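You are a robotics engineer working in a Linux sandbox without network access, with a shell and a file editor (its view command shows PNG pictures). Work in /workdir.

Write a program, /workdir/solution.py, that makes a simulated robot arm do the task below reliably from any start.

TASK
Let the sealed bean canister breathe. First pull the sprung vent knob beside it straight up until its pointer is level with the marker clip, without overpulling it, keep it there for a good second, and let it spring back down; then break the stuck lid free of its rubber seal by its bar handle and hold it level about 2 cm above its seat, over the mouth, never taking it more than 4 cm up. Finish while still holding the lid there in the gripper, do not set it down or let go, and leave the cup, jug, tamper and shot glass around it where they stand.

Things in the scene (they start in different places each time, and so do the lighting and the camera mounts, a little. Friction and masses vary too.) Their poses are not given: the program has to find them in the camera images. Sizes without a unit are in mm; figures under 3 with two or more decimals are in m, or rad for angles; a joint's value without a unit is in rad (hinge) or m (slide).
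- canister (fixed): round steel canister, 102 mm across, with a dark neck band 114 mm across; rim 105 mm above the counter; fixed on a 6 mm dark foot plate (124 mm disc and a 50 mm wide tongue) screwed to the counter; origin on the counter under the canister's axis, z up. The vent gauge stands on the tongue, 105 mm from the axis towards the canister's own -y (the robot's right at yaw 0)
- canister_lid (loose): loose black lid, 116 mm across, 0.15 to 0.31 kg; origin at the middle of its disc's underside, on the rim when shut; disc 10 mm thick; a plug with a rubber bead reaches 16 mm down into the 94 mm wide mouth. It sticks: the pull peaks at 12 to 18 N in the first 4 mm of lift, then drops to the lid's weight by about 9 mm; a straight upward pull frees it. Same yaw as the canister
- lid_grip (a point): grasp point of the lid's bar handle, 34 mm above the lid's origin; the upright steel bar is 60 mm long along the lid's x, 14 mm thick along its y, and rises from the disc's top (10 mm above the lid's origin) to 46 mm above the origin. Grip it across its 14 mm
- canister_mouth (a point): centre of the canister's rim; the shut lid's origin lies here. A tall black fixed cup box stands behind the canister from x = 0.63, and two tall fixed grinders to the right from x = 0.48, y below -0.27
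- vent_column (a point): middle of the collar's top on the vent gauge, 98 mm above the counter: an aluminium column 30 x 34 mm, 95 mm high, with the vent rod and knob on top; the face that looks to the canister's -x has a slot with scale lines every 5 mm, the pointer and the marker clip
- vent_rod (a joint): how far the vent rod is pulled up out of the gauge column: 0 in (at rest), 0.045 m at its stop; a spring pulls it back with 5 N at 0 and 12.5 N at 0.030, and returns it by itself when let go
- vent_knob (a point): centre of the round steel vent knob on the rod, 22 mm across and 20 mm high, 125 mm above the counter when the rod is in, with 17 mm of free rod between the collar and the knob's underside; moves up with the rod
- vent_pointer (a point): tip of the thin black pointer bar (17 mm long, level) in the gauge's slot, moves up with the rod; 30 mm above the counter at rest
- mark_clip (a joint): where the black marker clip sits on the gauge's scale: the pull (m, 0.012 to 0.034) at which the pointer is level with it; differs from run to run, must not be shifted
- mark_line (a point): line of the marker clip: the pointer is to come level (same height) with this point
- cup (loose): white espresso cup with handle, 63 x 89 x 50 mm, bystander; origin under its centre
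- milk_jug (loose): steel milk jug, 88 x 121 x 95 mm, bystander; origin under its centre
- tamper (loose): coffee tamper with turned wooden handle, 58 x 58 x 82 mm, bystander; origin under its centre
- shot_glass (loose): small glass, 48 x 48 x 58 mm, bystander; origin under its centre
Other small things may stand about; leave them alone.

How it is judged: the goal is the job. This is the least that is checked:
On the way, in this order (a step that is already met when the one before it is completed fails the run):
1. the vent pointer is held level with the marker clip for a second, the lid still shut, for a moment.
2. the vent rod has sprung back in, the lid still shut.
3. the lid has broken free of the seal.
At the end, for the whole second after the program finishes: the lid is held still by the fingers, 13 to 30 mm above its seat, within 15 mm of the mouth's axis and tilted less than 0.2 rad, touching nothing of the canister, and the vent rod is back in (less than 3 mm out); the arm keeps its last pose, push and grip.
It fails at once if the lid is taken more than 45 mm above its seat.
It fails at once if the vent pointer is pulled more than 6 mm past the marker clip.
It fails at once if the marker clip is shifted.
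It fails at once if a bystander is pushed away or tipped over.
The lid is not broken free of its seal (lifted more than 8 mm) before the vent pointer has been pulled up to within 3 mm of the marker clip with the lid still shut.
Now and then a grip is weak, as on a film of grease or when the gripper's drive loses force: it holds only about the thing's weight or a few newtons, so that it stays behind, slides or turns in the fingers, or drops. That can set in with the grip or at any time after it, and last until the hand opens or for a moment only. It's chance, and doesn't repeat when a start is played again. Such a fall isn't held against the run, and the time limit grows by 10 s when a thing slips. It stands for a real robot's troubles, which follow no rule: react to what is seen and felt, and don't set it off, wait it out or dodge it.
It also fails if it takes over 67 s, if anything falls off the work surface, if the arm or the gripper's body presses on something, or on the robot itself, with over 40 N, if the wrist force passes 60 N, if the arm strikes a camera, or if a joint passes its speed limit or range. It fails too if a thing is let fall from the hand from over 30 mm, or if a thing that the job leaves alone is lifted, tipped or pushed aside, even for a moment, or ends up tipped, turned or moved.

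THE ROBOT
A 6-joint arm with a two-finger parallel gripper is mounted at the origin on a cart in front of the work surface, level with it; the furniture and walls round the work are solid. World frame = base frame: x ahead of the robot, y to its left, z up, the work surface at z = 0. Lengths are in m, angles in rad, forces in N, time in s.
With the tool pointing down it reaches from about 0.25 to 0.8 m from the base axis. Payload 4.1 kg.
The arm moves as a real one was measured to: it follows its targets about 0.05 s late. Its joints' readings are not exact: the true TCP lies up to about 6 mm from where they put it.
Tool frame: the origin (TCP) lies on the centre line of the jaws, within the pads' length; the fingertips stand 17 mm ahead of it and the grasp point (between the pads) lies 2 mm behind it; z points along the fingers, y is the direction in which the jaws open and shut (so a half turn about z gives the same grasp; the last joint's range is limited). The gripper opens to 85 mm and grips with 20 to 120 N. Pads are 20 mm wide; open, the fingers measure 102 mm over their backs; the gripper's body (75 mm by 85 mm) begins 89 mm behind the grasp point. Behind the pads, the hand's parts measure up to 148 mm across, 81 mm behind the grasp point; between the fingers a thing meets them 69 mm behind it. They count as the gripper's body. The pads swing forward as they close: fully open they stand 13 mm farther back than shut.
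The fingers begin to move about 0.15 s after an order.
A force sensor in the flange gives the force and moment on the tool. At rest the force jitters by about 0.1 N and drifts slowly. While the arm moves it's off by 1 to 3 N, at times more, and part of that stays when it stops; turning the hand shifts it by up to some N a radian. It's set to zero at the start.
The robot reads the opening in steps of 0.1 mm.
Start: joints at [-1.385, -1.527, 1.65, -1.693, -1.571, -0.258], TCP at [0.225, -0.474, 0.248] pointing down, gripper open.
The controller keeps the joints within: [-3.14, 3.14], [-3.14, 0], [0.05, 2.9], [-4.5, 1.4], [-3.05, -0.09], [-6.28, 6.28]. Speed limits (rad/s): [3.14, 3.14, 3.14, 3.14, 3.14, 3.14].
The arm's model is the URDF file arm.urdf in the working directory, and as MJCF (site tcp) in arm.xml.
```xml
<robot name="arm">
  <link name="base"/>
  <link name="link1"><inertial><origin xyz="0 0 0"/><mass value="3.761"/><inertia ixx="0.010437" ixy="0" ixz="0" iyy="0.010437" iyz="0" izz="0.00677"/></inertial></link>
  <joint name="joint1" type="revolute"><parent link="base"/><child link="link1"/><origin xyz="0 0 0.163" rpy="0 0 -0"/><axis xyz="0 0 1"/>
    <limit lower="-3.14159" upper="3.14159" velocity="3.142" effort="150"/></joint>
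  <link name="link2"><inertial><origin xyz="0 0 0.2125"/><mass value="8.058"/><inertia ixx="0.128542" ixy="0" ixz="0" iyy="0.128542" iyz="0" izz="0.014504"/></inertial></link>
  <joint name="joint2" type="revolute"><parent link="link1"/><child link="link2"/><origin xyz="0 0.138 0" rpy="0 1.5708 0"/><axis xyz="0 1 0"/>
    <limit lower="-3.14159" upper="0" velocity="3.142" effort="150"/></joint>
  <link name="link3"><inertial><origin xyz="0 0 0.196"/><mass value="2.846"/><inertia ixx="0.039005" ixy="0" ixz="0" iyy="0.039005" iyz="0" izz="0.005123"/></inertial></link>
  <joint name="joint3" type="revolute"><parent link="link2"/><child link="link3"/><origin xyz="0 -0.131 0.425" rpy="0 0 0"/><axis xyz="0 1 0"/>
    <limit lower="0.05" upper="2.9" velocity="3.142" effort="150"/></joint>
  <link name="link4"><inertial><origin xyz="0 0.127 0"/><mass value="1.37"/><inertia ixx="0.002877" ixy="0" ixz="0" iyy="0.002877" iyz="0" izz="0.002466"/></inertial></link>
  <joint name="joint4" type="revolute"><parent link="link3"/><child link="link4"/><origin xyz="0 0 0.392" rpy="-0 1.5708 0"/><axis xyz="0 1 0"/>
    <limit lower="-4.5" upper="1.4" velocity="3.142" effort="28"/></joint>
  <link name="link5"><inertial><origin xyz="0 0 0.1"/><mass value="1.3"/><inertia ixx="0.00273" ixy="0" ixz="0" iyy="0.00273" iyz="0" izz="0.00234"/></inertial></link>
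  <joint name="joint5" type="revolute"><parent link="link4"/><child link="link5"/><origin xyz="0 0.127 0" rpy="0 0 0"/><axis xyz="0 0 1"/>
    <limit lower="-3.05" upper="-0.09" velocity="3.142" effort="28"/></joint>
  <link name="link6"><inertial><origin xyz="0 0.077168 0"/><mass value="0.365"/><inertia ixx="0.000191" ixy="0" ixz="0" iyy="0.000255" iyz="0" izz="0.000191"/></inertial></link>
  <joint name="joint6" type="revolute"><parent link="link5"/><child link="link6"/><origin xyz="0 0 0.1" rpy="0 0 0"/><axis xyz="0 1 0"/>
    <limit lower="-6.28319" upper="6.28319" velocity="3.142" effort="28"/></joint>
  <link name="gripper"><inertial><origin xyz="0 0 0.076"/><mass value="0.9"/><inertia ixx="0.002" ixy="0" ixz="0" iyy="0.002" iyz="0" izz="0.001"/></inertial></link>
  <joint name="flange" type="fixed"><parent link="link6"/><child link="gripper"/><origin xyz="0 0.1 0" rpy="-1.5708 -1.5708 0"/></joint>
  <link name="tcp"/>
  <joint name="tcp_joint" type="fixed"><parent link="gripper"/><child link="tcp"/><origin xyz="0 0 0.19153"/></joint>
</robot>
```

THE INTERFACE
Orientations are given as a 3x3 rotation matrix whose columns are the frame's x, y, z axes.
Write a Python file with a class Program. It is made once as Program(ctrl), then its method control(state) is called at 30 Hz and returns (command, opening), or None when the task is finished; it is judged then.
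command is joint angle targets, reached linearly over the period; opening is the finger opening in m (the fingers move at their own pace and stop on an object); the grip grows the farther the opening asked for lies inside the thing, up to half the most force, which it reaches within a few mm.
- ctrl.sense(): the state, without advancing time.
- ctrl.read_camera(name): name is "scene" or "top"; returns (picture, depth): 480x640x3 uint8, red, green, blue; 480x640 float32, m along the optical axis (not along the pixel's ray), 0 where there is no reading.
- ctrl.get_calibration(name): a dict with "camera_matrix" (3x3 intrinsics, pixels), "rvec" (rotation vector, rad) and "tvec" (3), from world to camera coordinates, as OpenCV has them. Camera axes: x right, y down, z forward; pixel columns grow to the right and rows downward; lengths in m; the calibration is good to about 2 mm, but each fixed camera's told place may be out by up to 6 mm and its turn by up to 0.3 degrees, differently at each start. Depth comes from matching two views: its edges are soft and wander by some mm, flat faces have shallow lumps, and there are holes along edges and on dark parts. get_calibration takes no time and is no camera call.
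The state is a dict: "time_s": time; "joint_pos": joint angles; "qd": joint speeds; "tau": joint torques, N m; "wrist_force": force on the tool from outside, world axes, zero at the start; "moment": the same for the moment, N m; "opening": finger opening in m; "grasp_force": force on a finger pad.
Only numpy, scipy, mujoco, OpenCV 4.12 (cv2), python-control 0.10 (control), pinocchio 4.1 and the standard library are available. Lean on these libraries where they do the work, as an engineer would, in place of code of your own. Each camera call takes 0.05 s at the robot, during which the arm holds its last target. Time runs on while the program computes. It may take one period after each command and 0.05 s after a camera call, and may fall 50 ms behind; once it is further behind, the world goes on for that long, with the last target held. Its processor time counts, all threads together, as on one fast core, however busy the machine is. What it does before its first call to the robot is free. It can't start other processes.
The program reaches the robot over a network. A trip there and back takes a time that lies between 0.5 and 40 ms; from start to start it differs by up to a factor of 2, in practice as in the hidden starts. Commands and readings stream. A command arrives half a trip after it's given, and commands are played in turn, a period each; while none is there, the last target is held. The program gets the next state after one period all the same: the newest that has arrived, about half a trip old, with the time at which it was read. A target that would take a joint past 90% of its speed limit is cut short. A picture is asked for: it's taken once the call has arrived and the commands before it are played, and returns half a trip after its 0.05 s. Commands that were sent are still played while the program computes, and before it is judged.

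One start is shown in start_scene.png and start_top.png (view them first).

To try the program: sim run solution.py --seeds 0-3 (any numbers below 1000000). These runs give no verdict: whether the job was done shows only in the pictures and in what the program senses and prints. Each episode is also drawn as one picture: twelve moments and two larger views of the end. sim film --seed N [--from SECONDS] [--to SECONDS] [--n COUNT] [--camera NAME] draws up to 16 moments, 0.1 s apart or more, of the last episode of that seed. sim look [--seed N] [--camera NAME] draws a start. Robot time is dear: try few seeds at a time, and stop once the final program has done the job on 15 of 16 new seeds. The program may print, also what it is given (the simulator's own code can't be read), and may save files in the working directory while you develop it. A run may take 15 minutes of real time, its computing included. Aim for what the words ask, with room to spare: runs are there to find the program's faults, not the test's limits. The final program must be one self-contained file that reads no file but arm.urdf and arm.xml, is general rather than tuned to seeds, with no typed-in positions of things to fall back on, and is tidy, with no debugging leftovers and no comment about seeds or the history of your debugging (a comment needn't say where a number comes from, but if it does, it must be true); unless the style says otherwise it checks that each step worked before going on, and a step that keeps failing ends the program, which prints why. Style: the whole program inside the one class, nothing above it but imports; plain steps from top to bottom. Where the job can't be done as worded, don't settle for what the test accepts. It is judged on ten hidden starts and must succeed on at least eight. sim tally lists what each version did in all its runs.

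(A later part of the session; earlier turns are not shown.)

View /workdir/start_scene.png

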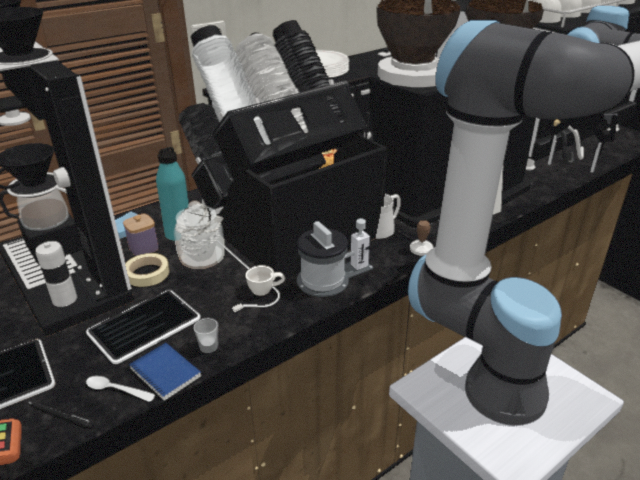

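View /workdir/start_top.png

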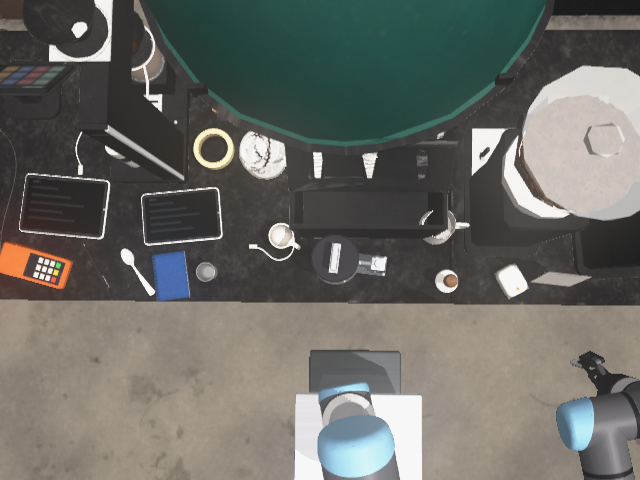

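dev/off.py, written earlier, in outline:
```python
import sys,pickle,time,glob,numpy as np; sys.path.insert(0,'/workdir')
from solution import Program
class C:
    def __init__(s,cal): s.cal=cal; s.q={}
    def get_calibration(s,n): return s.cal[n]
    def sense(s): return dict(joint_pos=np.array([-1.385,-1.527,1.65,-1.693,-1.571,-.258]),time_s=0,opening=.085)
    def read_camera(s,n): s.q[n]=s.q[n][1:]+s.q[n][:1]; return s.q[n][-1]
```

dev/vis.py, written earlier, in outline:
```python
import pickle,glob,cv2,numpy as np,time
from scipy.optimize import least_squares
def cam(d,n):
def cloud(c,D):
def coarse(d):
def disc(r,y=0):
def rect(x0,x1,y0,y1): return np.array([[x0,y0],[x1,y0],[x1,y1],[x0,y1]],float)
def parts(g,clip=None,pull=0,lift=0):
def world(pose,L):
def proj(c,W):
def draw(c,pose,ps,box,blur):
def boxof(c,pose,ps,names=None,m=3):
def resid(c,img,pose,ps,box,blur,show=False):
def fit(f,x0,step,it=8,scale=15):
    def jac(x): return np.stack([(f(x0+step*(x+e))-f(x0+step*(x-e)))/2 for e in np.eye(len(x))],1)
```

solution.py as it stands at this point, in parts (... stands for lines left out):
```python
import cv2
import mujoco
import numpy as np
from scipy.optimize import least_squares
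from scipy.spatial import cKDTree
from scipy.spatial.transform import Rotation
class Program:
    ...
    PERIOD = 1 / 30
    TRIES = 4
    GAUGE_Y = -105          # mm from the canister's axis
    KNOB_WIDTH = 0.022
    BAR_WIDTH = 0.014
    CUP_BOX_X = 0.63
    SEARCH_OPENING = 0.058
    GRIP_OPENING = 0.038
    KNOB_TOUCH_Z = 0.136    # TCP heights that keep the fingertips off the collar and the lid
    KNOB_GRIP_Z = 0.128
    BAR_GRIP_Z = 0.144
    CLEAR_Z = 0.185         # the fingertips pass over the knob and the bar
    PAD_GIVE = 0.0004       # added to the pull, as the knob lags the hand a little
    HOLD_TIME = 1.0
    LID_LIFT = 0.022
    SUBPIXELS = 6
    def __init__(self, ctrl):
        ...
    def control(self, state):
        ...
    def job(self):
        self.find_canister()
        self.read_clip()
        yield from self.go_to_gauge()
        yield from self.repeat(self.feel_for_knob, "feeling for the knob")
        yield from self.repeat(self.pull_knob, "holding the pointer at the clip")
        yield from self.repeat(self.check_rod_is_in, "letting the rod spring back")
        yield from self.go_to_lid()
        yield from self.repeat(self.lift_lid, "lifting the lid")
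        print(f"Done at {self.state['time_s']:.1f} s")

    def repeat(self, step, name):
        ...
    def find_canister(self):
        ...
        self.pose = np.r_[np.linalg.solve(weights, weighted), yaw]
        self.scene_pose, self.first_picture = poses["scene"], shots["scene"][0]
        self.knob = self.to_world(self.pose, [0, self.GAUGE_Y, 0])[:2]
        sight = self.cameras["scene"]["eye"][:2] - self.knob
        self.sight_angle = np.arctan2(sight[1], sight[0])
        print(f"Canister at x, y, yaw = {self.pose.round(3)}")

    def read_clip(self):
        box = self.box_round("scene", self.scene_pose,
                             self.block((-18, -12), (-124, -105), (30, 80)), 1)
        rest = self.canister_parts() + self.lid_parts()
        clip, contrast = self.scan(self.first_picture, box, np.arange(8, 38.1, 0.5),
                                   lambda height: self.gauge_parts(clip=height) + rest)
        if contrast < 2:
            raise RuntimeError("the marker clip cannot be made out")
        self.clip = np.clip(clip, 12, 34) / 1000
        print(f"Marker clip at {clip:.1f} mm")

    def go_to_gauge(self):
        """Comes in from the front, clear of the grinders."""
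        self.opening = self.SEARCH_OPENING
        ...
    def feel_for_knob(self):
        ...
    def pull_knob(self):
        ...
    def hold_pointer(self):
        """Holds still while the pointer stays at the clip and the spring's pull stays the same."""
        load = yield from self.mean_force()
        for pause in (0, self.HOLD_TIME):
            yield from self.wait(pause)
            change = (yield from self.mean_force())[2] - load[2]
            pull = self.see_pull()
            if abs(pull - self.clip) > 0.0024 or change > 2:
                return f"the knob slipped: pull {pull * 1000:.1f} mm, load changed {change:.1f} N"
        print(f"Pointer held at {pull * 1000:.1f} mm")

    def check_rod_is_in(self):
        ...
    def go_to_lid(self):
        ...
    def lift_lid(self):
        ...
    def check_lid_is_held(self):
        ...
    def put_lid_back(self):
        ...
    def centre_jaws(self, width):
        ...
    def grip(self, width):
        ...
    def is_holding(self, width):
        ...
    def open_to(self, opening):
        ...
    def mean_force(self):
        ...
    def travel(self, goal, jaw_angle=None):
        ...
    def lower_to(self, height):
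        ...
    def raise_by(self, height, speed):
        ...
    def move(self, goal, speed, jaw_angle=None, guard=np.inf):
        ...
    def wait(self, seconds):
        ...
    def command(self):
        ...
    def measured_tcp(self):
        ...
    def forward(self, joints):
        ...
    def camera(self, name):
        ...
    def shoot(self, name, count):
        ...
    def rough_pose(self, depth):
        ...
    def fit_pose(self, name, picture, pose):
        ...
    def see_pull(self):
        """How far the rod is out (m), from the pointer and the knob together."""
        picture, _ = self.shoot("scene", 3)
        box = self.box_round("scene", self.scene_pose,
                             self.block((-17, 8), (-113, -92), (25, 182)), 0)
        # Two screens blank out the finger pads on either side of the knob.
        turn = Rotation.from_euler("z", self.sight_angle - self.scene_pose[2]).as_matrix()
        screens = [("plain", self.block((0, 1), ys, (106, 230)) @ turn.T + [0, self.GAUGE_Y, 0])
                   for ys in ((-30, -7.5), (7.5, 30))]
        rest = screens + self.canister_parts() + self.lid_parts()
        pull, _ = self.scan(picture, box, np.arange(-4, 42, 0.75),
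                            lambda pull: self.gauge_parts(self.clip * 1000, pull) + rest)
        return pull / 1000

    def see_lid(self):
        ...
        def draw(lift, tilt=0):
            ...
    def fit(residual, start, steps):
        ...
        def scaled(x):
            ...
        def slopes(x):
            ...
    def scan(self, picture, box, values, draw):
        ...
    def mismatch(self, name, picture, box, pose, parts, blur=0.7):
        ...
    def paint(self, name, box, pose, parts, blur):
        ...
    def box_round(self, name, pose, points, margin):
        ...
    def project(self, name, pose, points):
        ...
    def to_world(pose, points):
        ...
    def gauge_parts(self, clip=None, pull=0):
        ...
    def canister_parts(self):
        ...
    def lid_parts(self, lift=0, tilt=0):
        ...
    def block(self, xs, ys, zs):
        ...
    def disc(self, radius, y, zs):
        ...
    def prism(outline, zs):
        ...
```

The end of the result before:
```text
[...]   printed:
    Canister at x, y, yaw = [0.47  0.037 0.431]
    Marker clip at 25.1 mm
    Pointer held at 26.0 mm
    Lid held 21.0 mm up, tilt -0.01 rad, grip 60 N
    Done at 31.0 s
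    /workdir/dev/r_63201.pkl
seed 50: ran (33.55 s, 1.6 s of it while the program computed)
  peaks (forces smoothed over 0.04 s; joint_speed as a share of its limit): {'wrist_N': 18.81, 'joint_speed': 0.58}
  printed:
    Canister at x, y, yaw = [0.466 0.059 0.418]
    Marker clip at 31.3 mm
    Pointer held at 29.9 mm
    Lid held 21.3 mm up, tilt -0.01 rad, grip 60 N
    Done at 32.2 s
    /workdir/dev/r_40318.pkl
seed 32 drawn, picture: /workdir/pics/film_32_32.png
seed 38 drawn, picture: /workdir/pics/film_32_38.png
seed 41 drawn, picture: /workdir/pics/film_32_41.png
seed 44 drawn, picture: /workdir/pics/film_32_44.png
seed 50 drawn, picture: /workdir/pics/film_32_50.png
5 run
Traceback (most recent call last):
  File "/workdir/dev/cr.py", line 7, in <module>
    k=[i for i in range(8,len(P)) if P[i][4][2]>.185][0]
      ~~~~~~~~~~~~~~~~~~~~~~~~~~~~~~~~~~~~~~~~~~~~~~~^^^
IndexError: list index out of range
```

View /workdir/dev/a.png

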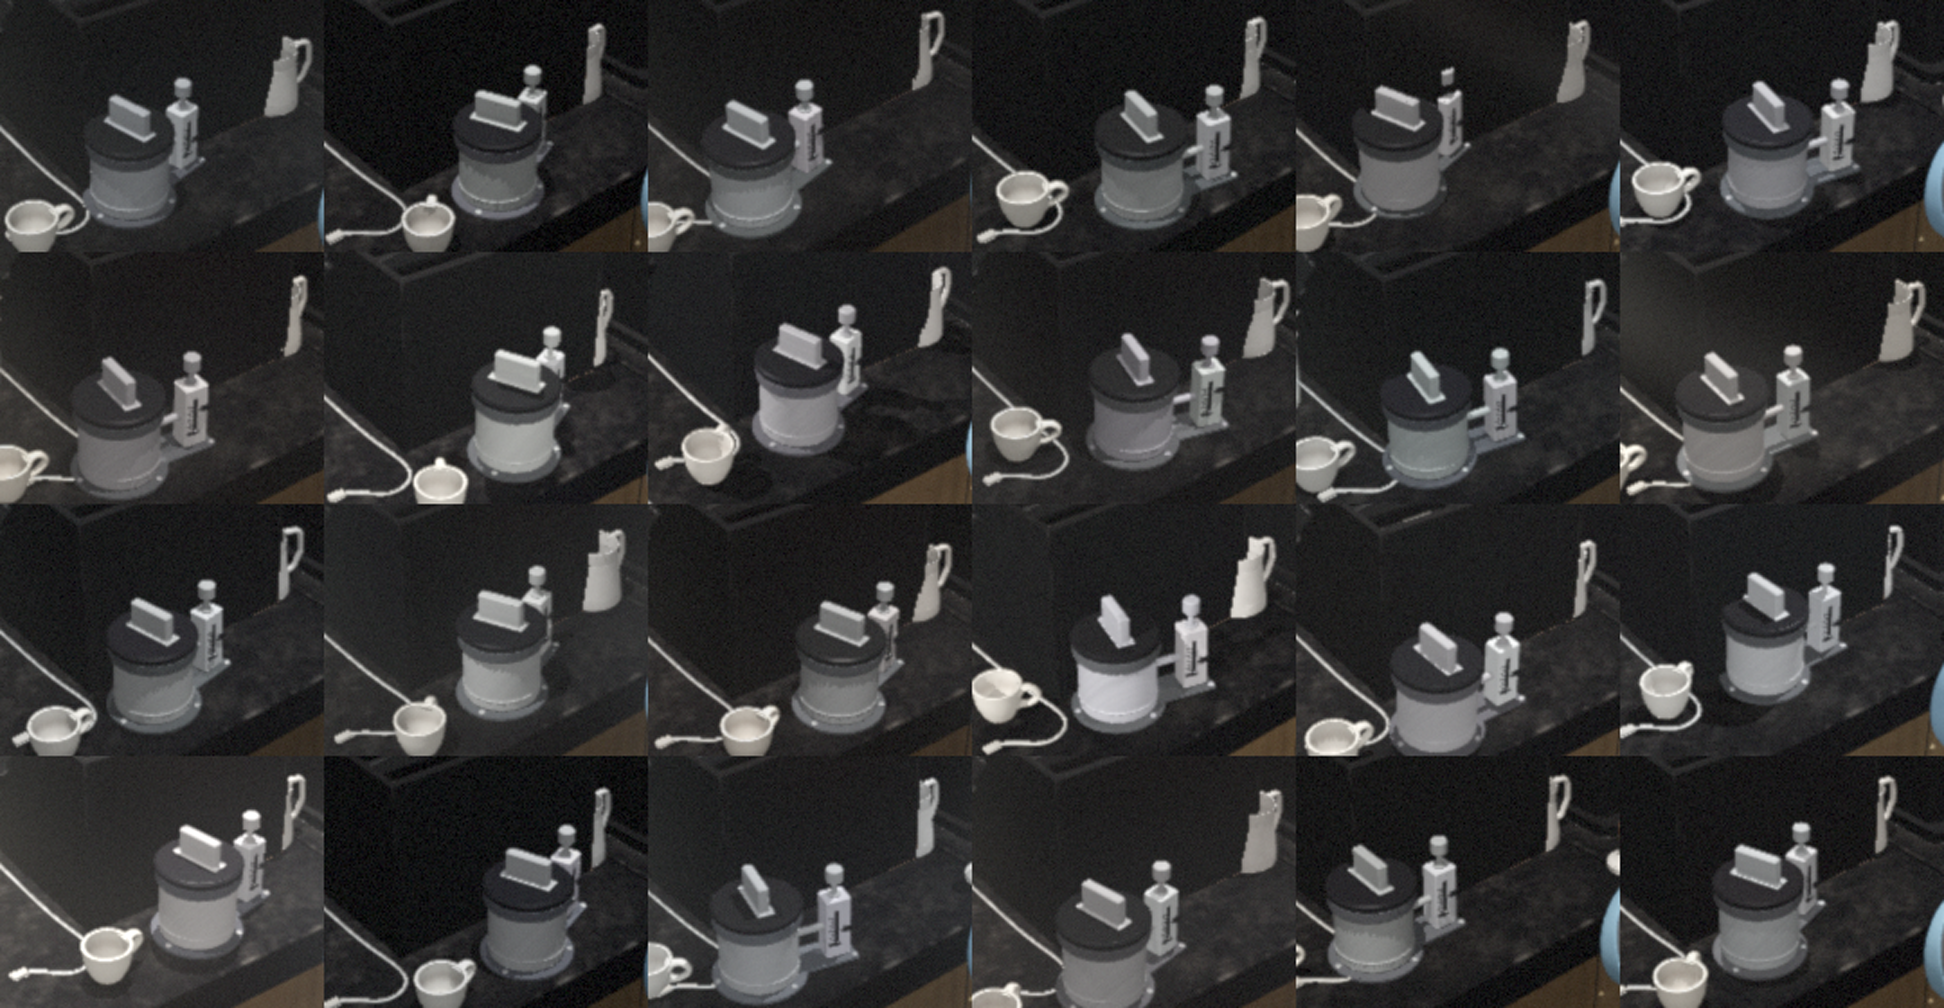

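```bash
cd /workdir; export OMP_NUM_THREADS=1 OPENBLAS_NUM_THREADS=1; cat > dev/cmp.py <<'E'
import sys; sys.path.insert(0,'/workdir/dev')
from off import *
from vis import sheet
ims=[];cur=[]
import matplotlib; matplotlib.use('Agg'); import matplotlib.pyplot as plt
for f in sys.argv[1:]:
    r=pickle.load(open(f,'rb')); c,p=start(r); P=r['pics']
    box=p.box_round('scene',p.scene_pose,p.block((-17,17),(-124,-88),(20,175)),1); l,t,w,h=box
    c.q['scene']=[(x[2],None) for x in P[8:11]]; pic,_=p.shoot('scene',3); pull=p.see_pull()*1e3
    rest=p.canister_parts()+p.lid_parts()
    a=p.first_picture[t:t+h,l:l+w]; m=p.mismatch('scene',p.first_picture,box,p.scene_pose,p.gauge_parts(p.clip*1e3)+rest).reshape(h,w)+a
    ims+=[a*1.4,m*1.4,pic[t:t+h,l:l+w]*1.4]
    b=p.box_round("scene", p.scene_pose,p.block((-18, -12), (-124, -105), (30, 80)), 1); v=np.arange(8,38.1,.5)
    y=np.array([np.log1p((p.mismatch('scene',p.first_picture,b,p.scene_pose,p.gauge_parts(x)+rest)/20)**2).sum() for x in v]); plt.plot(v,y-y.min(),label=f[-10:])
plt.legend();plt.savefig('dev/b.png')
sheet(ims,9,8)
E
python3 dev/cmp.py $(grep -o '/workdir/dev/r_.*pkl' dev/o.txt) dev/r_45630.pkl
```

View /workdir/dev/a.png

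View /workdir/dev/b.png

```text
Canister at x, y, yaw = [0.455 0.021 0.369]
Marker clip at 22.7 mm
Canister at x, y, yaw = [0.467 0.053 0.419]
Marker clip at 28.5 mm
Canister at x, y, yaw = [0.512 0.132 0.274]
Marker clip at 20.6 mm
Canister at x, y, yaw = [0.47  0.037 0.431]
Marker clip at 25.1 mm
Canister at x, y, yaw = [0.466 0.059 0.418]
Marker clip at 31.3 mm
Canister at x, y, yaw = [0.503 0.114 0.234]
Marker clip at 17.1 mm
/workdir/dev/cmp.py:15: UserWarning: No artists with labels found to put in legend.  Note that artists whose label start with an underscore are ignored when legend() is called with no argument.
  plt.legend();plt.savefig('dev/b.png')
```

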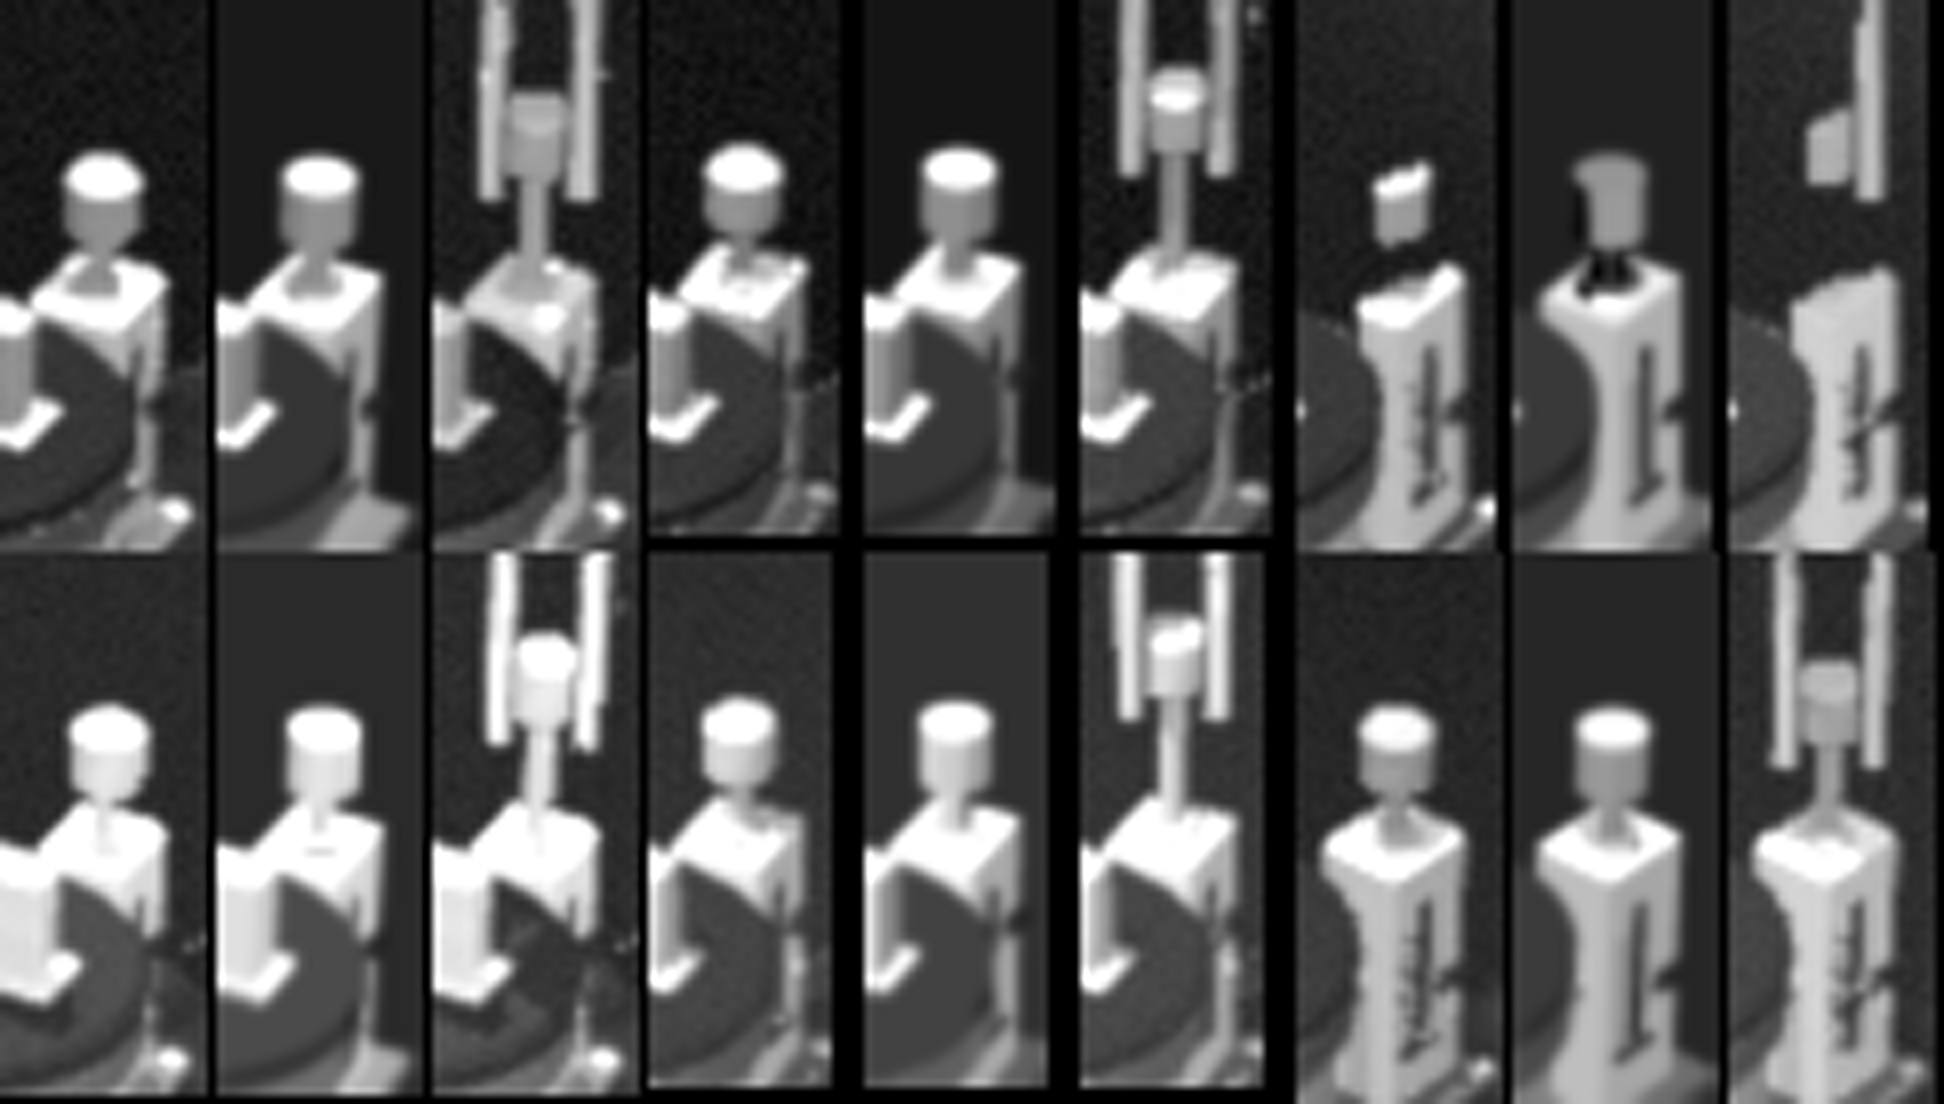

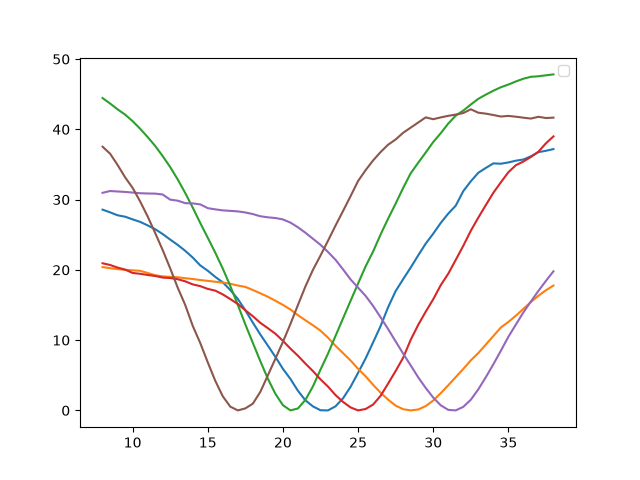

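```bash
cd /workdir; export OMP_NUM_THREADS=1 OPENBLAS_NUM_THREADS=1; cat > dev/ev.py <<'E'
import sys,io,contextlib; sys.path.insert(0,'/workdir/dev')
from off import *
from multiprocessing import Pool
def one(f):
    r=pickle.load(open(f,'rb'))
    if r['notes']: return
    with contextlib.redirect_stdout(io.StringIO()): c,p=start(r)
    P=r['pics']; L=np.array(r['log']); i=np.searchsorted(L[:,0],P[8][1]); j=np.nonzero((L[:i,3]<.12801))[0][-1]; true=(L[i,6]-L[j,6])*1e3
    def rd(ps): c.q['scene']=[(x[2],None) for x in ps]; return p.see_pull()*1e3
    a0=rd([x for x in P[:8] if x[0]=='scene']); a=rd(P[8:11])
    k=[i for i in range(8,len(P)) if P[i][4][2]>.18]; b=rd(P[k[0]:k[0]+3]) if k else np.nan
    return f[-10:],p.pose[2],p.knob[0]*1e3,p.clip*1e3,true,a0,a-true,a-true-a0,b,b-a0
with Pool(4) as Q: R=[x for x in Q.map(one,sorted(glob.glob('dev/r_*.pkl'))) if x]
print('yaw knobx clip true rest err differr after after-rest')
for x in R: print(x[0],' '.join('%6.2f'%v for v in x[1:]))
A=np.array([x[1:] for x in R]); print(np.nanmean(A,0).round(2),np.nanstd(A,0).round(2))
E
python3 dev/ev.py
```

```text
yaw knobx clip true rest err differr after after-rest
_28411.pkl  -0.21 488.64  33.04  32.98   0.49   1.27   0.78   0.50   0.01
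_31040.pkl   0.40 517.01  31.48  31.48   0.50  -0.23  -0.73   0.49  -0.01
_34802.pkl   0.28 507.54  23.60  23.58  -0.25  -0.45  -0.21  -0.24   0.00
_38923.pkl   0.21 499.53  26.62  27.01   0.50   0.50  -0.00  -0.18  -0.68
_40318.pkl   0.42 508.59  31.31  31.70   1.01  -1.78  -2.79   0.56  -0.45
_45113.pkl   0.27 540.19  20.62  20.99   2.76   2.18  -0.57    nan    nan
_45630.pkl   0.23 527.60  17.12  17.51   0.50  -0.48  -0.98  -0.31  -0.81
_46520.pkl   0.18 497.37  23.41  23.80  -0.67   0.13   0.80  -0.40   0.27
_49269.pkl   0.37 492.84  22.74  23.11   0.50  -0.84  -1.34   0.50  -0.00
_52188.pkl   0.19 476.27  23.87  24.27  -0.25  -0.82  -0.57  -0.18   0.07
_54620.pkl   0.15 477.50  28.61  28.61   0.49  -1.00  -1.49   0.32  -0.17
_56584.pkl  -0.22 488.41  32.06  32.06   0.50  -0.76  -1.25   0.49  -0.01
_58736.pkl   0.42 509.85  28.53  28.91   0.86  -0.66  -1.52   0.48  -0.38
_60020.pkl  -0.09 468.25  33.15  33.54  -0.25   0.04   0.29  -0.23   0.02
_60284.pkl   0.41 523.24  29.54  29.54  -0.99  -1.10  -0.10  -1.74  -0.75
_63201.pkl   0.43 513.69  25.09  25.46   0.49   0.53   0.04   0.50   0.01
[ 2.2000e-01  5.0228e+02  2.6930e+01  2.7160e+01  3.9000e-01 -2.2000e-01
 -6.0000e-01  4.0000e-02 -1.9000e-01] [ 0.21 19.26  4.64  4.55  0.81  0.95  0.91  0.6   0.32]
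```

```bash
cd /workdir; cat > dev/ed3.py <<'E'
s=open('solution.py').read()
def rep(a,b):
    global s
    assert a in s,a
    s=s.replace(a,b)
rep('''        print(f"Marker clip at {clip:.1f} mm")
''','''        print(f"Marker clip at {clip:.1f} mm")
        # The rod is in now: a reading beyond pixel noise means that part of the knob is hidden.
        at_rest = self.pull_in(self.first_picture)
        self.pull_bias = at_rest - np.clip(at_rest, -0.001, 0.001)
''')
rep('''        """How far the rod is out (m), from the pointer and the knob together."""
        picture, _ = self.shoot("scene", 3)
''','''        return self.pull_in(self.shoot("scene", 3)[0]) - self.pull_bias

    def pull_in(self, picture):
        """How far the rod is out (m) in a scene picture, from the pointer and the knob together."""
''')
rep('''            if abs(pull - self.clip) > 0.0024 or change > 2:
                return f"the knob slipped: pull {pull * 1000:.1f} mm, load changed {change:.1f} N"
''','''            # A slip can only leave the knob short of the hand, so that is the tight side.
            if not -0.0024 < pull - self.clip < 0.004 or change > 2:
                return f"the pointer is at {pull * 1000:.1f} mm, load changed {change:.1f} N"
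''')
s=s.replace("pull_in(","measure_pull(").replace("def read_clip","def read_gauge").replace("self.read_clip","self.read_gauge")
open('solution.py','w').write(s)
E
python3 dev/ed3.py; sed -i 's/read_clip/read_gauge/' dev/off.py; cat solution.py; awk 'length>100' solution.py
```

```text
import cv2
import mujoco
import numpy as np
from scipy.optimize import least_squares
from scipy.spatial import cKDTree
from scipy.spatial.transform import Rotation


class Program:
    """Vents the canister by its knob, then lifts the lid and holds it over the mouth.

    The cameras find things by matching a drawing of the canister to the picture; a light
    touch of one finger then removes what is left of the camera and arm errors.
    The steps are generators that yield one command per period.
    Motion is in m; the drawing is in mm, in the canister's frame.
    """

    PERIOD = 1 / 30
    TRIES = 4
    GAUGE_Y = -105          # mm from the canister's axis
    KNOB_WIDTH = 0.022
    BAR_WIDTH = 0.014
    CUP_BOX_X = 0.63
    SEARCH_OPENING = 0.058
    GRIP_OPENING = 0.038
    KNOB_TOUCH_Z = 0.136    # TCP heights that keep the fingertips off the collar and the lid
    KNOB_GRIP_Z = 0.128
    BAR_GRIP_Z = 0.144
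    CLEAR_Z = 0.185         # the fingertips pass over the knob and the bar
    PAD_GIVE = 0.0004       # added to the pull, as the knob lags the hand a little
    HOLD_TIME = 1.0
    LID_LIFT = 0.022
    SUBPIXELS = 6

    def __init__(self, ctrl):
        self.model = mujoco.MjModel.from_xml_path("arm.xml")
        self.data = mujoco.MjData(self.model)
        self.ctrl = ctrl
        self.cameras = {name: self.camera(name) for name in ("scene", "top")}
        self.state = ctrl.sense()
        self.joints = np.array(self.state["joint_pos"])
        self.tcp, turn = self.forward(self.joints)
        self.jaw_angle = np.arctan2(turn[1, 1], turn[0, 1])
        self.opening = 0.085
        self.steps = self.job()

    def control(self, state):
        self.state = state
        try:
            return next(self.steps, None)
        except RuntimeError as reason:
            print(f"Stopped at {state['time_s']:.1f} s: {reason}")
            return None

    # ---------------------------------------------------------------- the job

    def job(self):
        self.find_canister()
        self.read_gauge()
        yield from self.go_to_gauge()
        yield from self.repeat(self.feel_for_knob, "feeling for the knob")
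        yield from self.repeat(self.pull_knob, "holding the pointer at the clip")
        yield from self.repeat(self.check_rod_is_in, "letting the rod spring back")
        yield from self.go_to_lid()
        yield from self.repeat(self.lift_lid, "lifting the lid")
        print(f"Done at {self.state['time_s']:.1f} s")

    def repeat(self, step, name):
        """Runs a step until it returns no complaint."""
        for _ in range(self.TRIES):
            complaint = yield from step()
            if complaint is None:
                return
            print(f"{self.state['time_s']:.1f} s, {name}: {complaint}")
        raise RuntimeError(f"{name} failed {self.TRIES} times")

    def find_canister(self):
        shots = {name: self.shoot(name, 4) for name in self.cameras}
        rough = self.rough_pose(np.median(shots["top"][1][:3], axis=0))
        poses = {name: self.fit_pose(name, shots[name][0], rough) for name in self.cameras}
        gap = poses["scene"] - poses["top"]
        if np.hypot(*gap[:2]) > 0.035 or abs(gap[2]) > 0.1:
            raise RuntimeError(f"the two cameras disagree about the canister by {gap.round(3)}")
        # Each camera is trusted across its line of sight only.
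        weights, weighted = np.zeros((2, 2)), np.zeros(2)
        for name, pose in poses.items():
            ray = self.cameras[name]["eye"] - self.to_world(pose, [0, 0, 105])
            weight = np.eye(2) - np.outer(ray[:2], ray[:2]) / (ray @ ray)
            weights += weight
            weighted += weight @ pose[:2]
        yaw = (poses["scene"][2] + poses["top"][2]) / 2
        self.pose = np.r_[np.linalg.solve(weights, weighted), yaw]
        self.scene_pose, self.first_picture = poses["scene"], shots["scene"][0]
        self.knob = self.to_world(self.pose, [0, self.GAUGE_Y, 0])[:2]
        sight = self.cameras["scene"]["eye"][:2] - self.knob
        self.sight_angle = np.arctan2(sight[1], sight[0])
        print(f"Canister at x, y, yaw = {self.pose.round(3)}")

    def read_gauge(self):
        box = self.box_round("scene", self.scene_pose,
                             self.block((-18, -12), (-124, -105), (30, 80)), 1)
        rest = self.canister_parts() + self.lid_parts()
        clip, contrast = self.scan(self.first_picture, box, np.arange(8, 38.1, 0.5),
                                   lambda height: self.gauge_parts(clip=height) + rest)
        if contrast < 2:
            raise RuntimeError("the marker clip cannot be made out")
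        self.clip = np.clip(clip, 12, 34) / 1000
        print(f"Marker clip at {clip:.1f} mm")
        # The rod is in now: a reading beyond pixel noise means that part of the knob is hidden.
        at_rest = self.measure_pull(self.first_picture)
        self.pull_bias = at_rest - np.clip(at_rest, -0.001, 0.001)

    def go_to_gauge(self):
        """Comes in from the front, clear of the grinders."""
        self.opening = self.SEARCH_OPENING
        yield from self.move([*(self.knob - [0.14, 0]), self.tcp[2]], 0.35, self.sight_angle)
        yield from self.wait(0.2)
        yield from self.travel([*self.knob, self.CLEAR_Z])

    def feel_for_knob(self):
        """Touches the knob along the camera's line of sight, then across it.

        That leaves the jaws so that the camera sees the knob between them.
        """
        if not (yield from self.lower_to(self.KNOB_TOUCH_Z)):
            return "a finger came down on something"
        felt = []
        for angle in (self.sight_angle, self.sight_angle + np.pi / 2):
            yield from self.open_to(self.SEARCH_OPENING)
            yield from self.travel(self.tcp, angle)
            felt.append((yield from self.centre_jaws(self.KNOB_WIDTH)))
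        if not all(felt):
            return "the fingers missed it"
        self.knob = self.tcp[:2].copy()
        yield from self.wait(0.2)

    def pull_knob(self):
        if not (yield from self.lower_to(self.KNOB_GRIP_Z)):
            return "a finger came down on something"
        complaint = yield from self.grip(self.KNOB_WIDTH)
        if complaint is None:
            yield from self.raise_by(self.clip + self.PAD_GIVE, 0.025)
            complaint = yield from self.hold_pointer()
        yield from self.open_to(self.GRIP_OPENING)
        return complaint

    def hold_pointer(self):
        """Holds still while the pointer stays at the clip and the spring's pull stays the same."""
        load = yield from self.mean_force()
        for pause in (0, self.HOLD_TIME):
            yield from self.wait(pause)
            change = (yield from self.mean_force())[2] - load[2]
            pull = self.see_pull()
            # A slip can only leave the knob short of the hand, so that is the tight side.
            if not -0.0024 < pull - self.clip < 0.004 or change > 2:
                return f"the pointer is at {pull * 1000:.1f} mm, load changed {change:.1f} N"
        print(f"Pointer held at {pull * 1000:.1f} mm")

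    def check_rod_is_in(self):
        yield from self.travel([*self.knob, self.CLEAR_Z])
        yield from self.wait(0.1)
        pull = self.see_pull()
        if pull > 0.0025:
            return f"the rod is still {pull * 1000:.1f} mm out"

    def go_to_lid(self):
        """The lid's axis is placed from the knob as it was felt."""
        axis = self.to_world([*self.knob, self.pose[2]], [0, -self.GAUGE_Y, 0])
        yield from self.travel([*axis[:2], self.CLEAR_Z], self.pose[2] + np.pi / 2)
        yield from self.wait(0.1)

    def lift_lid(self):
        rest, _ = self.see_lid()
        if not (yield from self.lower_to(self.BAR_GRIP_Z + max(rest, 0))):
            return "a finger came down on something"
        if not (yield from self.centre_jaws(self.BAR_WIDTH)):
            yield from self.open_to(self.SEARCH_OPENING)
            return "the fingers missed the bar"
        complaint = yield from self.grip(self.BAR_WIDTH)
        if complaint is None:
            rest, _ = self.see_lid()
            yield from self.raise_by(self.LID_LIFT - rest, 0.015)
            complaint = yield from self.check_lid_is_held()
        if complaint is not None:
            yield from self.put_lid_back()
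        return complaint

    def check_lid_is_held(self):
        """Two looks: the lid must be at its height, level, firmly held and not sliding."""
        first, _ = self.see_lid()
        load = yield from self.mean_force()
        lift, tilt = self.see_lid()
        change = (yield from self.mean_force())[2] - load[2]
        squeeze = self.state["grasp_force"]
        seen = f"{lift * 1000:.1f} mm up, tilt {tilt:.2f} rad, grip {squeeze:.0f} N"
        placed = abs(lift - self.LID_LIFT) < 0.004 and abs(tilt) < 0.12
        steady = first - lift < 0.0015 and change < 1
        if not (placed and steady and squeeze > 35):
            return f"the lid slipped: {seen}, load changed {change:.1f} N"
        print(f"Lid held {seen}")

    def put_lid_back(self):
        """Lowers a lid that is still in the fingers until it rests, then lets go."""
        if self.is_holding(self.BAR_WIDTH):
            zero = yield from self.mean_force()
            while self.tcp[2] > self.BAR_GRIP_Z and self.state["wrist_force"][2] - zero[2] < 7:
                self.tcp = self.tcp - [0, 0, 0.009 * self.PERIOD]
                yield self.command()
        yield from self.open_to(self.GRIP_OPENING)

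    # ---------------------------------------------------------------- the hand

    def centre_jaws(self, width):
        """Closes slowly until a finger meets the thing, then centres the jaws on it.

        Returns whether anything was felt.
        """
        yield from self.wait(0.2)
        zero = yield from self.mean_force()
        across = np.array([np.cos(self.jaw_angle), np.sin(self.jaw_angle), 0])
        while (abs((self.state["wrist_force"] - zero) @ across) < 1.5
               and self.state["grasp_force"] < 1.5):
            if self.opening < width - 0.008:
                return False
            self.opening -= 0.018 * self.PERIOD
            yield self.command()
        self.opening = self.state["opening"]
        play = max(self.opening - width, 0) / 2
        push = ((yield from self.mean_force()) - zero) @ across
        self.opening = max(self.opening, width + 0.006)
        yield from self.move(self.tcp + np.sign(push) * play * across, 0.04)
        return True

    def grip(self, width):
        self.opening = width - 0.008
        yield from self.wait(0.6)
        if not self.is_holding(width):
            return "nothing is between the fingers"

    def is_holding(self, width):
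        return self.state["opening"] > width - 0.0065

    def open_to(self, opening):
        if self.opening < opening:
            self.opening = opening
            yield from self.wait(0.6)

    def mean_force(self):
        readings = []
        for _ in range(5):
            yield self.command()
            readings.append(self.state["wrist_force"])
        return np.mean(readings, axis=0)

    # ---------------------------------------------------------------- the arm

    def travel(self, goal, jaw_angle=None):
        """A move through free space. The guard allows for the sensor's shift as the hand turns."""
        if not (yield from self.move(goal, 0.15, jaw_angle, guard=25)):
            raise RuntimeError("the hand met something on its way")

    def lower_to(self, height):
        """Goes down slowly and returns True; if it meets something, rises and opens wider."""
        if (yield from self.move([*self.tcp[:2], height], 0.04, guard=10)):
            return True
        yield from self.move([*self.tcp[:2], self.CLEAR_Z], 0.06)
        yield from self.open_to(min(self.state["opening"] + 0.012, 0.085))
        return False

    def raise_by(self, height, speed):
        """Rises straight up, and makes up for the arm's sag under the load."""
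        goal = self.measured_tcp()[2] + height
        if not (yield from self.move([*self.tcp[:2], goal], speed, guard=45)):
            raise RuntimeError("what is gripped does not come up")
        yield from self.wait(0.25)
        sag = goal - self.measured_tcp()[2]
        yield from self.move(self.tcp + [0, 0, np.clip(sag, 0, 0.0015)], speed)
        yield from self.wait(0.15)

    def move(self, goal, speed, jaw_angle=None, guard=np.inf):
        """Moves straight, pointing down; stops and returns False on a push above the guard (N)."""
        start, start_angle, zero = self.tcp.copy(), self.jaw_angle, self.state["wrist_force"]
        way = np.asarray(goal) - start
        turn = 0 if jaw_angle is None else (jaw_angle - start_angle + np.pi / 2) % np.pi - np.pi / 2
        duration = max(1.5 * np.linalg.norm(way) / speed, 0.8 * abs(turn), 0.3)
        for part in np.linspace(0, 1, int(duration / self.PERIOD) + 2)[1:]:
            eased = part * part * (3 - 2 * part)
            self.tcp, self.jaw_angle = start + eased * way, start_angle + eased * turn
            yield self.command()
            if np.linalg.norm(self.state["wrist_force"] - zero) > guard:
                self.tcp = self.measured_tcp()
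                yield self.command()
                return False
        return True

    def wait(self, seconds):
        for _ in range(round(seconds / self.PERIOD)):
            yield self.command()

    def command(self):
        """Joint targets for the wanted TCP and jaw angle, and the wanted opening."""
        c, s = np.cos(self.jaw_angle), np.sin(self.jaw_angle)
        wanted = np.array([[-s, c, 0], [c, s, 0], [0, 0, -1]])
        jacobian = np.zeros((6, 6))
        for _ in range(3):
            tcp, turn = self.forward(self.joints)
            mujoco.mj_jacSite(self.model, self.data, jacobian[:3], jacobian[3:],
                              self.model.site("tcp").id)
            error = np.r_[self.tcp - tcp, Rotation.from_matrix(wanted @ turn.T).as_rotvec()]
            self.joints = self.joints + np.linalg.solve(jacobian, error)
        return self.joints, self.opening

    def measured_tcp(self):
        return self.forward(self.state["joint_pos"])[0]

    def forward(self, joints):
        self.data.qpos[:] = joints
        mujoco.mj_kinematics(self.model, self.data)
        mujoco.mj_comPos(self.model, self.data)
        site = self.data.site("tcp")
        return site.xpos.copy(), site.xmat.reshape(3, 3).copy()

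    # ---------------------------------------------------------------- seeing

    def camera(self, name):
        told = self.ctrl.get_calibration(name)
        turn, shift = cv2.Rodrigues(np.asarray(told["rvec"]))[0], np.ravel(told["tvec"])
        return {"matrix": told["camera_matrix"] @ turn, "eye": -turn.T @ shift}

    def shoot(self, name, count):
        """Mean grey picture of several frames, and their depth maps."""
        pictures, depths = zip(*(self.ctrl.read_camera(name) for _ in range(count)))
        grey = np.mean([cv2.cvtColor(p, cv2.COLOR_RGB2GRAY) for p in pictures], axis=0)
        return grey.astype(np.float32), depths

    def rough_pose(self, depth):
        """From the top depth: a disc at the lid's height, with the gauge standing beside it."""
        camera, cell, corner = self.cameras["top"], 0.004, np.array([0.25, -0.5])
        v, u = np.nonzero(depth > 0)
        rays = np.c_[u, v, np.ones(len(u))] @ np.linalg.inv(camera["matrix"]).T
        points = camera["eye"] + rays * depth[v, u, None]
        heights = np.full((int((self.CUP_BOX_X - corner[0]) / cell), 250), np.nan, np.float32)
        cells = np.floor((points[:, :2] - corner) / cell).astype(int)
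        inside = ((cells >= 0) & (cells < heights.shape)).all(axis=1)
        points = points[inside]
        np.fmax.at(heights, tuple(cells[inside].T), points[:, 2])
        votes = ((heights > 0.102) & (heights < 0.165)).astype(np.float32) - (heights < 0.06)
        radius = np.hypot(*np.mgrid[-20:21, -20:21]) * cell
        lid = (radius < 0.056).astype(np.float32) - ((radius > 0.064) & (radius < 0.08))
        score = cv2.filter2D(votes, -1, lid, borderType=cv2.BORDER_CONSTANT)
        centre = corner + (np.array(np.unravel_index(score.argmax(), score.shape)) + 0.5) * cell
        yaws = np.arange(-1.2, 1.2, 0.02)
        gauges = centre - self.GAUGE_Y / 1000 * np.c_[np.sin(yaws), -np.cos(yaws)]
        tall = points[(points[:, 2] > 0.08) & (points[:, 2] < 0.145), :2]
        counts = cKDTree(tall).query_ball_point(gauges, 0.016, return_length=True)
        if score.max() < 300 or counts.max() < 5:
            raise RuntimeError("no canister with a gauge is in sight")
        return np.r_[centre, yaws[counts.argmax()]]

    def fit_pose(self, name, picture, pose):
        """The x, y and yaw at which the drawing best matches this camera's picture."""
        parts = self.gauge_parts() + self.canister_parts() + self.lid_parts()
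        box = self.box_round(name, pose, np.concatenate([part[1] for part in parts], axis=1), 5)
        soft = cv2.GaussianBlur(picture, (0, 0), 1.3)
        pose = self.fit(lambda p: self.mismatch(name, soft, box, p, parts, blur=1.5),
                        pose, [0.002, 0.002, 0.02])
        return self.fit(lambda p: self.mismatch(name, picture, box, p, parts),
                        pose, [0.0007, 0.0007, 0.007])

    def see_pull(self):
        return self.measure_pull(self.shoot("scene", 3)[0]) - self.pull_bias

    def measure_pull(self, picture):
        """How far the rod is out (m) in a scene picture, from the pointer and the knob together."""
        box = self.box_round("scene", self.scene_pose,
                             self.block((-17, 8), (-113, -92), (25, 182)), 0)
        # Two screens blank out the finger pads on either side of the knob.
        turn = Rotation.from_euler("z", self.sight_angle - self.scene_pose[2]).as_matrix()
        screens = [("plain", self.block((0, 1), ys, (106, 230)) @ turn.T + [0, self.GAUGE_Y, 0])
                   for ys in ((-30, -7.5), (7.5, 30))]
        rest = screens + self.canister_parts() + self.lid_parts()
        pull, _ = self.scan(picture, box, np.arange(-4, 42, 0.75),
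                            lambda pull: self.gauge_parts(self.clip * 1000, pull) + rest)
        return pull / 1000

    def see_lid(self):
        """The lid's height above its seat (m) and its tilt about the jaws' axis."""
        picture, _ = self.shoot("scene", 2)
        box = self.box_round("scene", self.scene_pose, self.disc(50, 0, (100, 160)), 0)
        rest, tips = self.gauge_parts() + self.canister_parts(), self.tcp[2] * 1000 - 17
        gap = self.state["opening"] * 500 + 1

        def draw(lift, tilt=0):
            disc, foot, bar = self.lid_parts(lift, tilt)
            far, near = (("shaded", self.block((-10, 10), ys, (tips, tips + 70)))
                         for ys in ((-gap - 6, -gap), (gap, gap + 6)))
            return rest + [disc, foot, far, bar, near]

        lift, _ = self.scan(picture, box, np.arange(-3, 34, 1.5), draw)
        lift, tilt = self.fit(
            lambda x: self.mismatch("scene", picture, box, self.scene_pose, draw(*x)),
            np.array([lift, 0]), [0.7, 0.02])
        return lift / 1000, tilt

    @staticmethod
    def fit(residual, start, steps):
        """Robust least squares; derivatives are taken over steps that show in the drawing."""
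        def scaled(x):
            return residual(start + x * steps)

        def slopes(x):
            return np.stack([(scaled(x + e) - scaled(x - e)) / 2 for e in np.eye(len(x))], axis=1)

        best = least_squares(scaled, np.zeros(len(start)), slopes, loss="soft_l1", f_scale=15,
                             x_scale=5, max_nfev=10, xtol=1e-2, ftol=1e-4)
        return start + best.x * steps

    def scan(self, picture, box, values, draw):
        """The value whose drawing best matches the scene picture, and how clearly it wins."""
        misfits = np.array([
            np.log1p((self.mismatch("scene", picture, box, self.scene_pose, draw(v)) / 20) ** 2).sum()
            for v in values])
        weights = np.exp(2 * (misfits.min() - misfits))
        near = abs(values - values[misfits.argmin()]) <= 4
        return np.average(values[near], weights=weights[near]), misfits[~near].min() - misfits.min()

    def mismatch(self, name, picture, box, pose, parts, blur=0.7):
        """Drawing minus picture in the box, each face given the grey that suits it best."""
        left, top, width, height = box
        cover, black = self.paint(name, box, pose, parts, blur)
        seen = picture[top:top + height, left:left + width].ravel()
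        stiffness, usual = np.where(black, 30, 0.02), np.where(black, 25, 60)
        weights = np.ones_like(seen)
        for _ in range(3):
            weighted = cover.T * weights
            greys = np.linalg.solve(weighted @ cover + np.diag(stiffness),
                                    weighted @ seen + stiffness * usual)
            residual = cover @ greys.astype(np.float32) - seen
            weights = 1 / (1 + (residual / 15) ** 2)
        return residual

    def paint(self, name, box, pose, parts, blur):
        """The share of each pixel that each visible face covers, and which faces are black."""
        left, top, width, height = box
        n = self.SUBPIXELS
        labels = np.zeros((height * n, width * n), np.uint8)
        black = np.zeros(256, bool)
        for index, (finish, rings) in enumerate(parts):
            label = 1 + 9 * index
            black[label] = finish == "black"
            pixels = (self.project(name, pose, rings) - [left, top] + 0.5) * n - 0.5
            low, high = np.round(pixels * 16).astype(np.int32)
            sides = np.stack([low, np.roll(low, -1, axis=0), np.roll(high, -1, axis=0), high], axis=1)
            for i, side in enumerate(sides):
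                if cv2.contourArea(side, oriented=True) < 0:
                    shade = 1 + 8 * i // len(sides) if finish == "shaded" else 0
                    cv2.fillConvexPoly(labels, side, label + shade, shift=4)
            cv2.fillConvexPoly(labels, high, label, shift=4)
        used = np.bincount(labels.ravel(), minlength=256) > 0
        pixel = np.arange(height * n)[:, None] // n * width + np.arange(width * n) // n
        slots = pixel * used.sum() + (np.cumsum(used) - 1)[labels]
        cover = np.bincount(slots.ravel(), minlength=height * width * used.sum()) / n ** 2
        cover = cv2.GaussianBlur(cover.astype(np.float32).reshape(height, width, -1), (0, 0), blur)
        return cover.reshape(height * width, -1), black[used]

    def box_round(self, name, pose, points, margin):
        pixels = self.project(name, pose, points).reshape(-1, 2)
        low = np.maximum(np.floor(pixels.min(axis=0)).astype(int) - margin, 0)
        high = np.minimum(np.ceil(pixels.max(axis=0)).astype(int) + margin + 1, [640, 480])
        return (*low, *(high - low))

    def project(self, name, pose, points):
        camera = self.cameras[name]
        rays = (self.to_world(pose, points) - camera["eye"]) @ camera["matrix"].T
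        return rays[..., :2] / rays[..., 2:]

    @staticmethod
    def to_world(pose, points):
        c, s = np.cos(pose[2]), np.sin(pose[2])
        return np.asarray(points) @ [[c, s, 0], [-s, c, 0], [0, 0, 1]] / 1000 + [*pose[:2], 0]

    # ---------------------------------------------------------------- the drawing

    # Each part is (finish, prism), hindmost first. The sizes of the small parts were fitted
    # to camera pictures.

    def gauge_parts(self, clip=None, pull=0):
        block, disc, y, face = self.block, self.disc, self.GAUGE_Y, -14.3
        pointer = 30 + pull
        parts = [
            ("shaded", block((-25, 25), (-132, 0), (0, 6))),                    # tongue
            ("shaded", disc(62, 0, (0, 6))),                                    # foot
            ("shaded", block((face, -face), (y - 16.6, y + 16.6), (6, 95))),    # column
            ("plain", block((face - 0.1, face), (y + 2, y + 11.3), (29, 70.7))),    # scale lines
            ("plain", block((face - 0.1, face), (y + 0.3, y + 3.9), (30, 79.4))),   # slot
            ("black", block((face - 4.1, face - 2.6), (y - 1.9, y + 15.1),
                            (pointer - 1.2, pointer + 1.2)))]                   # pointer
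        if clip is not None:
            mark = 30 + clip
            parts += [
                ("black", block((face - 5.3, face), (y - 17, y - 7), (mark - 1.6, mark + 1.6))),
                ("black", block((face - 4.1, face - 2.6), (y - 7, y - 1.7), (mark - 0.9, mark + 0.9)))]
        return parts + [
            ("shaded", disc(9.9, y, (95, 98))),                                 # collar
            ("shaded", disc(4.3, y, (98, 115 + pull))),                         # rod
            ("shaded", disc(10.7, y, (115 + pull, 135 + pull)))]                # knob

    def canister_parts(self):
        return [
            ("shaded", self.block((-5, 5), (self.GAUGE_Y + 16.6, -50), (48, 54))),  # vent pipe
            ("shaded", self.disc(51, 0, (6, 89))),                              # body
            ("shaded", self.disc(56.2, 0, (89, 104))),                          # neck band
            ("plain", self.disc(52, 0, (104, 105))),                            # rim
            ("shaded", self.disc(46, 0, (105, 110)))]                           # plug

    def lid_parts(self, lift=0, tilt=0):
        """The disc, the bar's foot and the bar; tilted about the grasp point."""
        prisms = [self.disc(57.2, 0, (105, 113)),
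                  self.block((-34.6, 34.6), (-11.3, 11.3), (115, 118)),
                  self.block((-30, 30), (-7, 7), (118, 151))]
        turn, pivot = Rotation.from_euler("y", tilt).as_matrix(), np.array([0, 0, 139])
        return [("shaded", (prism - pivot) @ turn.T + pivot + [0, 0, lift]) for prism in prisms]

    def block(self, xs, ys, zs):
        return self.prism([(xs[0], ys[0]), (xs[1], ys[0]), (xs[1], ys[1]), (xs[0], ys[1])], zs)

    def disc(self, radius, y, zs):
        angles = np.arange(32) * np.pi / 16
        return self.prism(np.c_[radius * np.cos(angles), y + radius * np.sin(angles)], zs)

    @staticmethod
    def prism(outline, zs):
        """The lower and the upper ring of corners."""
        return np.array([np.c_[outline, np.full(len(outline), z)] for z in zs], float)
            np.log1p((self.mismatch("scene", picture, box, self.scene_pose, draw(v)) / 20) ** 2).sum()
            sides = np.stack([low, np.roll(low, -1, axis=0), np.roll(high, -1, axis=0), high], axis=1)
                ("black", block((face - 4.1, face - 2.6), (y - 7, y - 1.7), (mark - 0.9, mark + 0.9)))]
```

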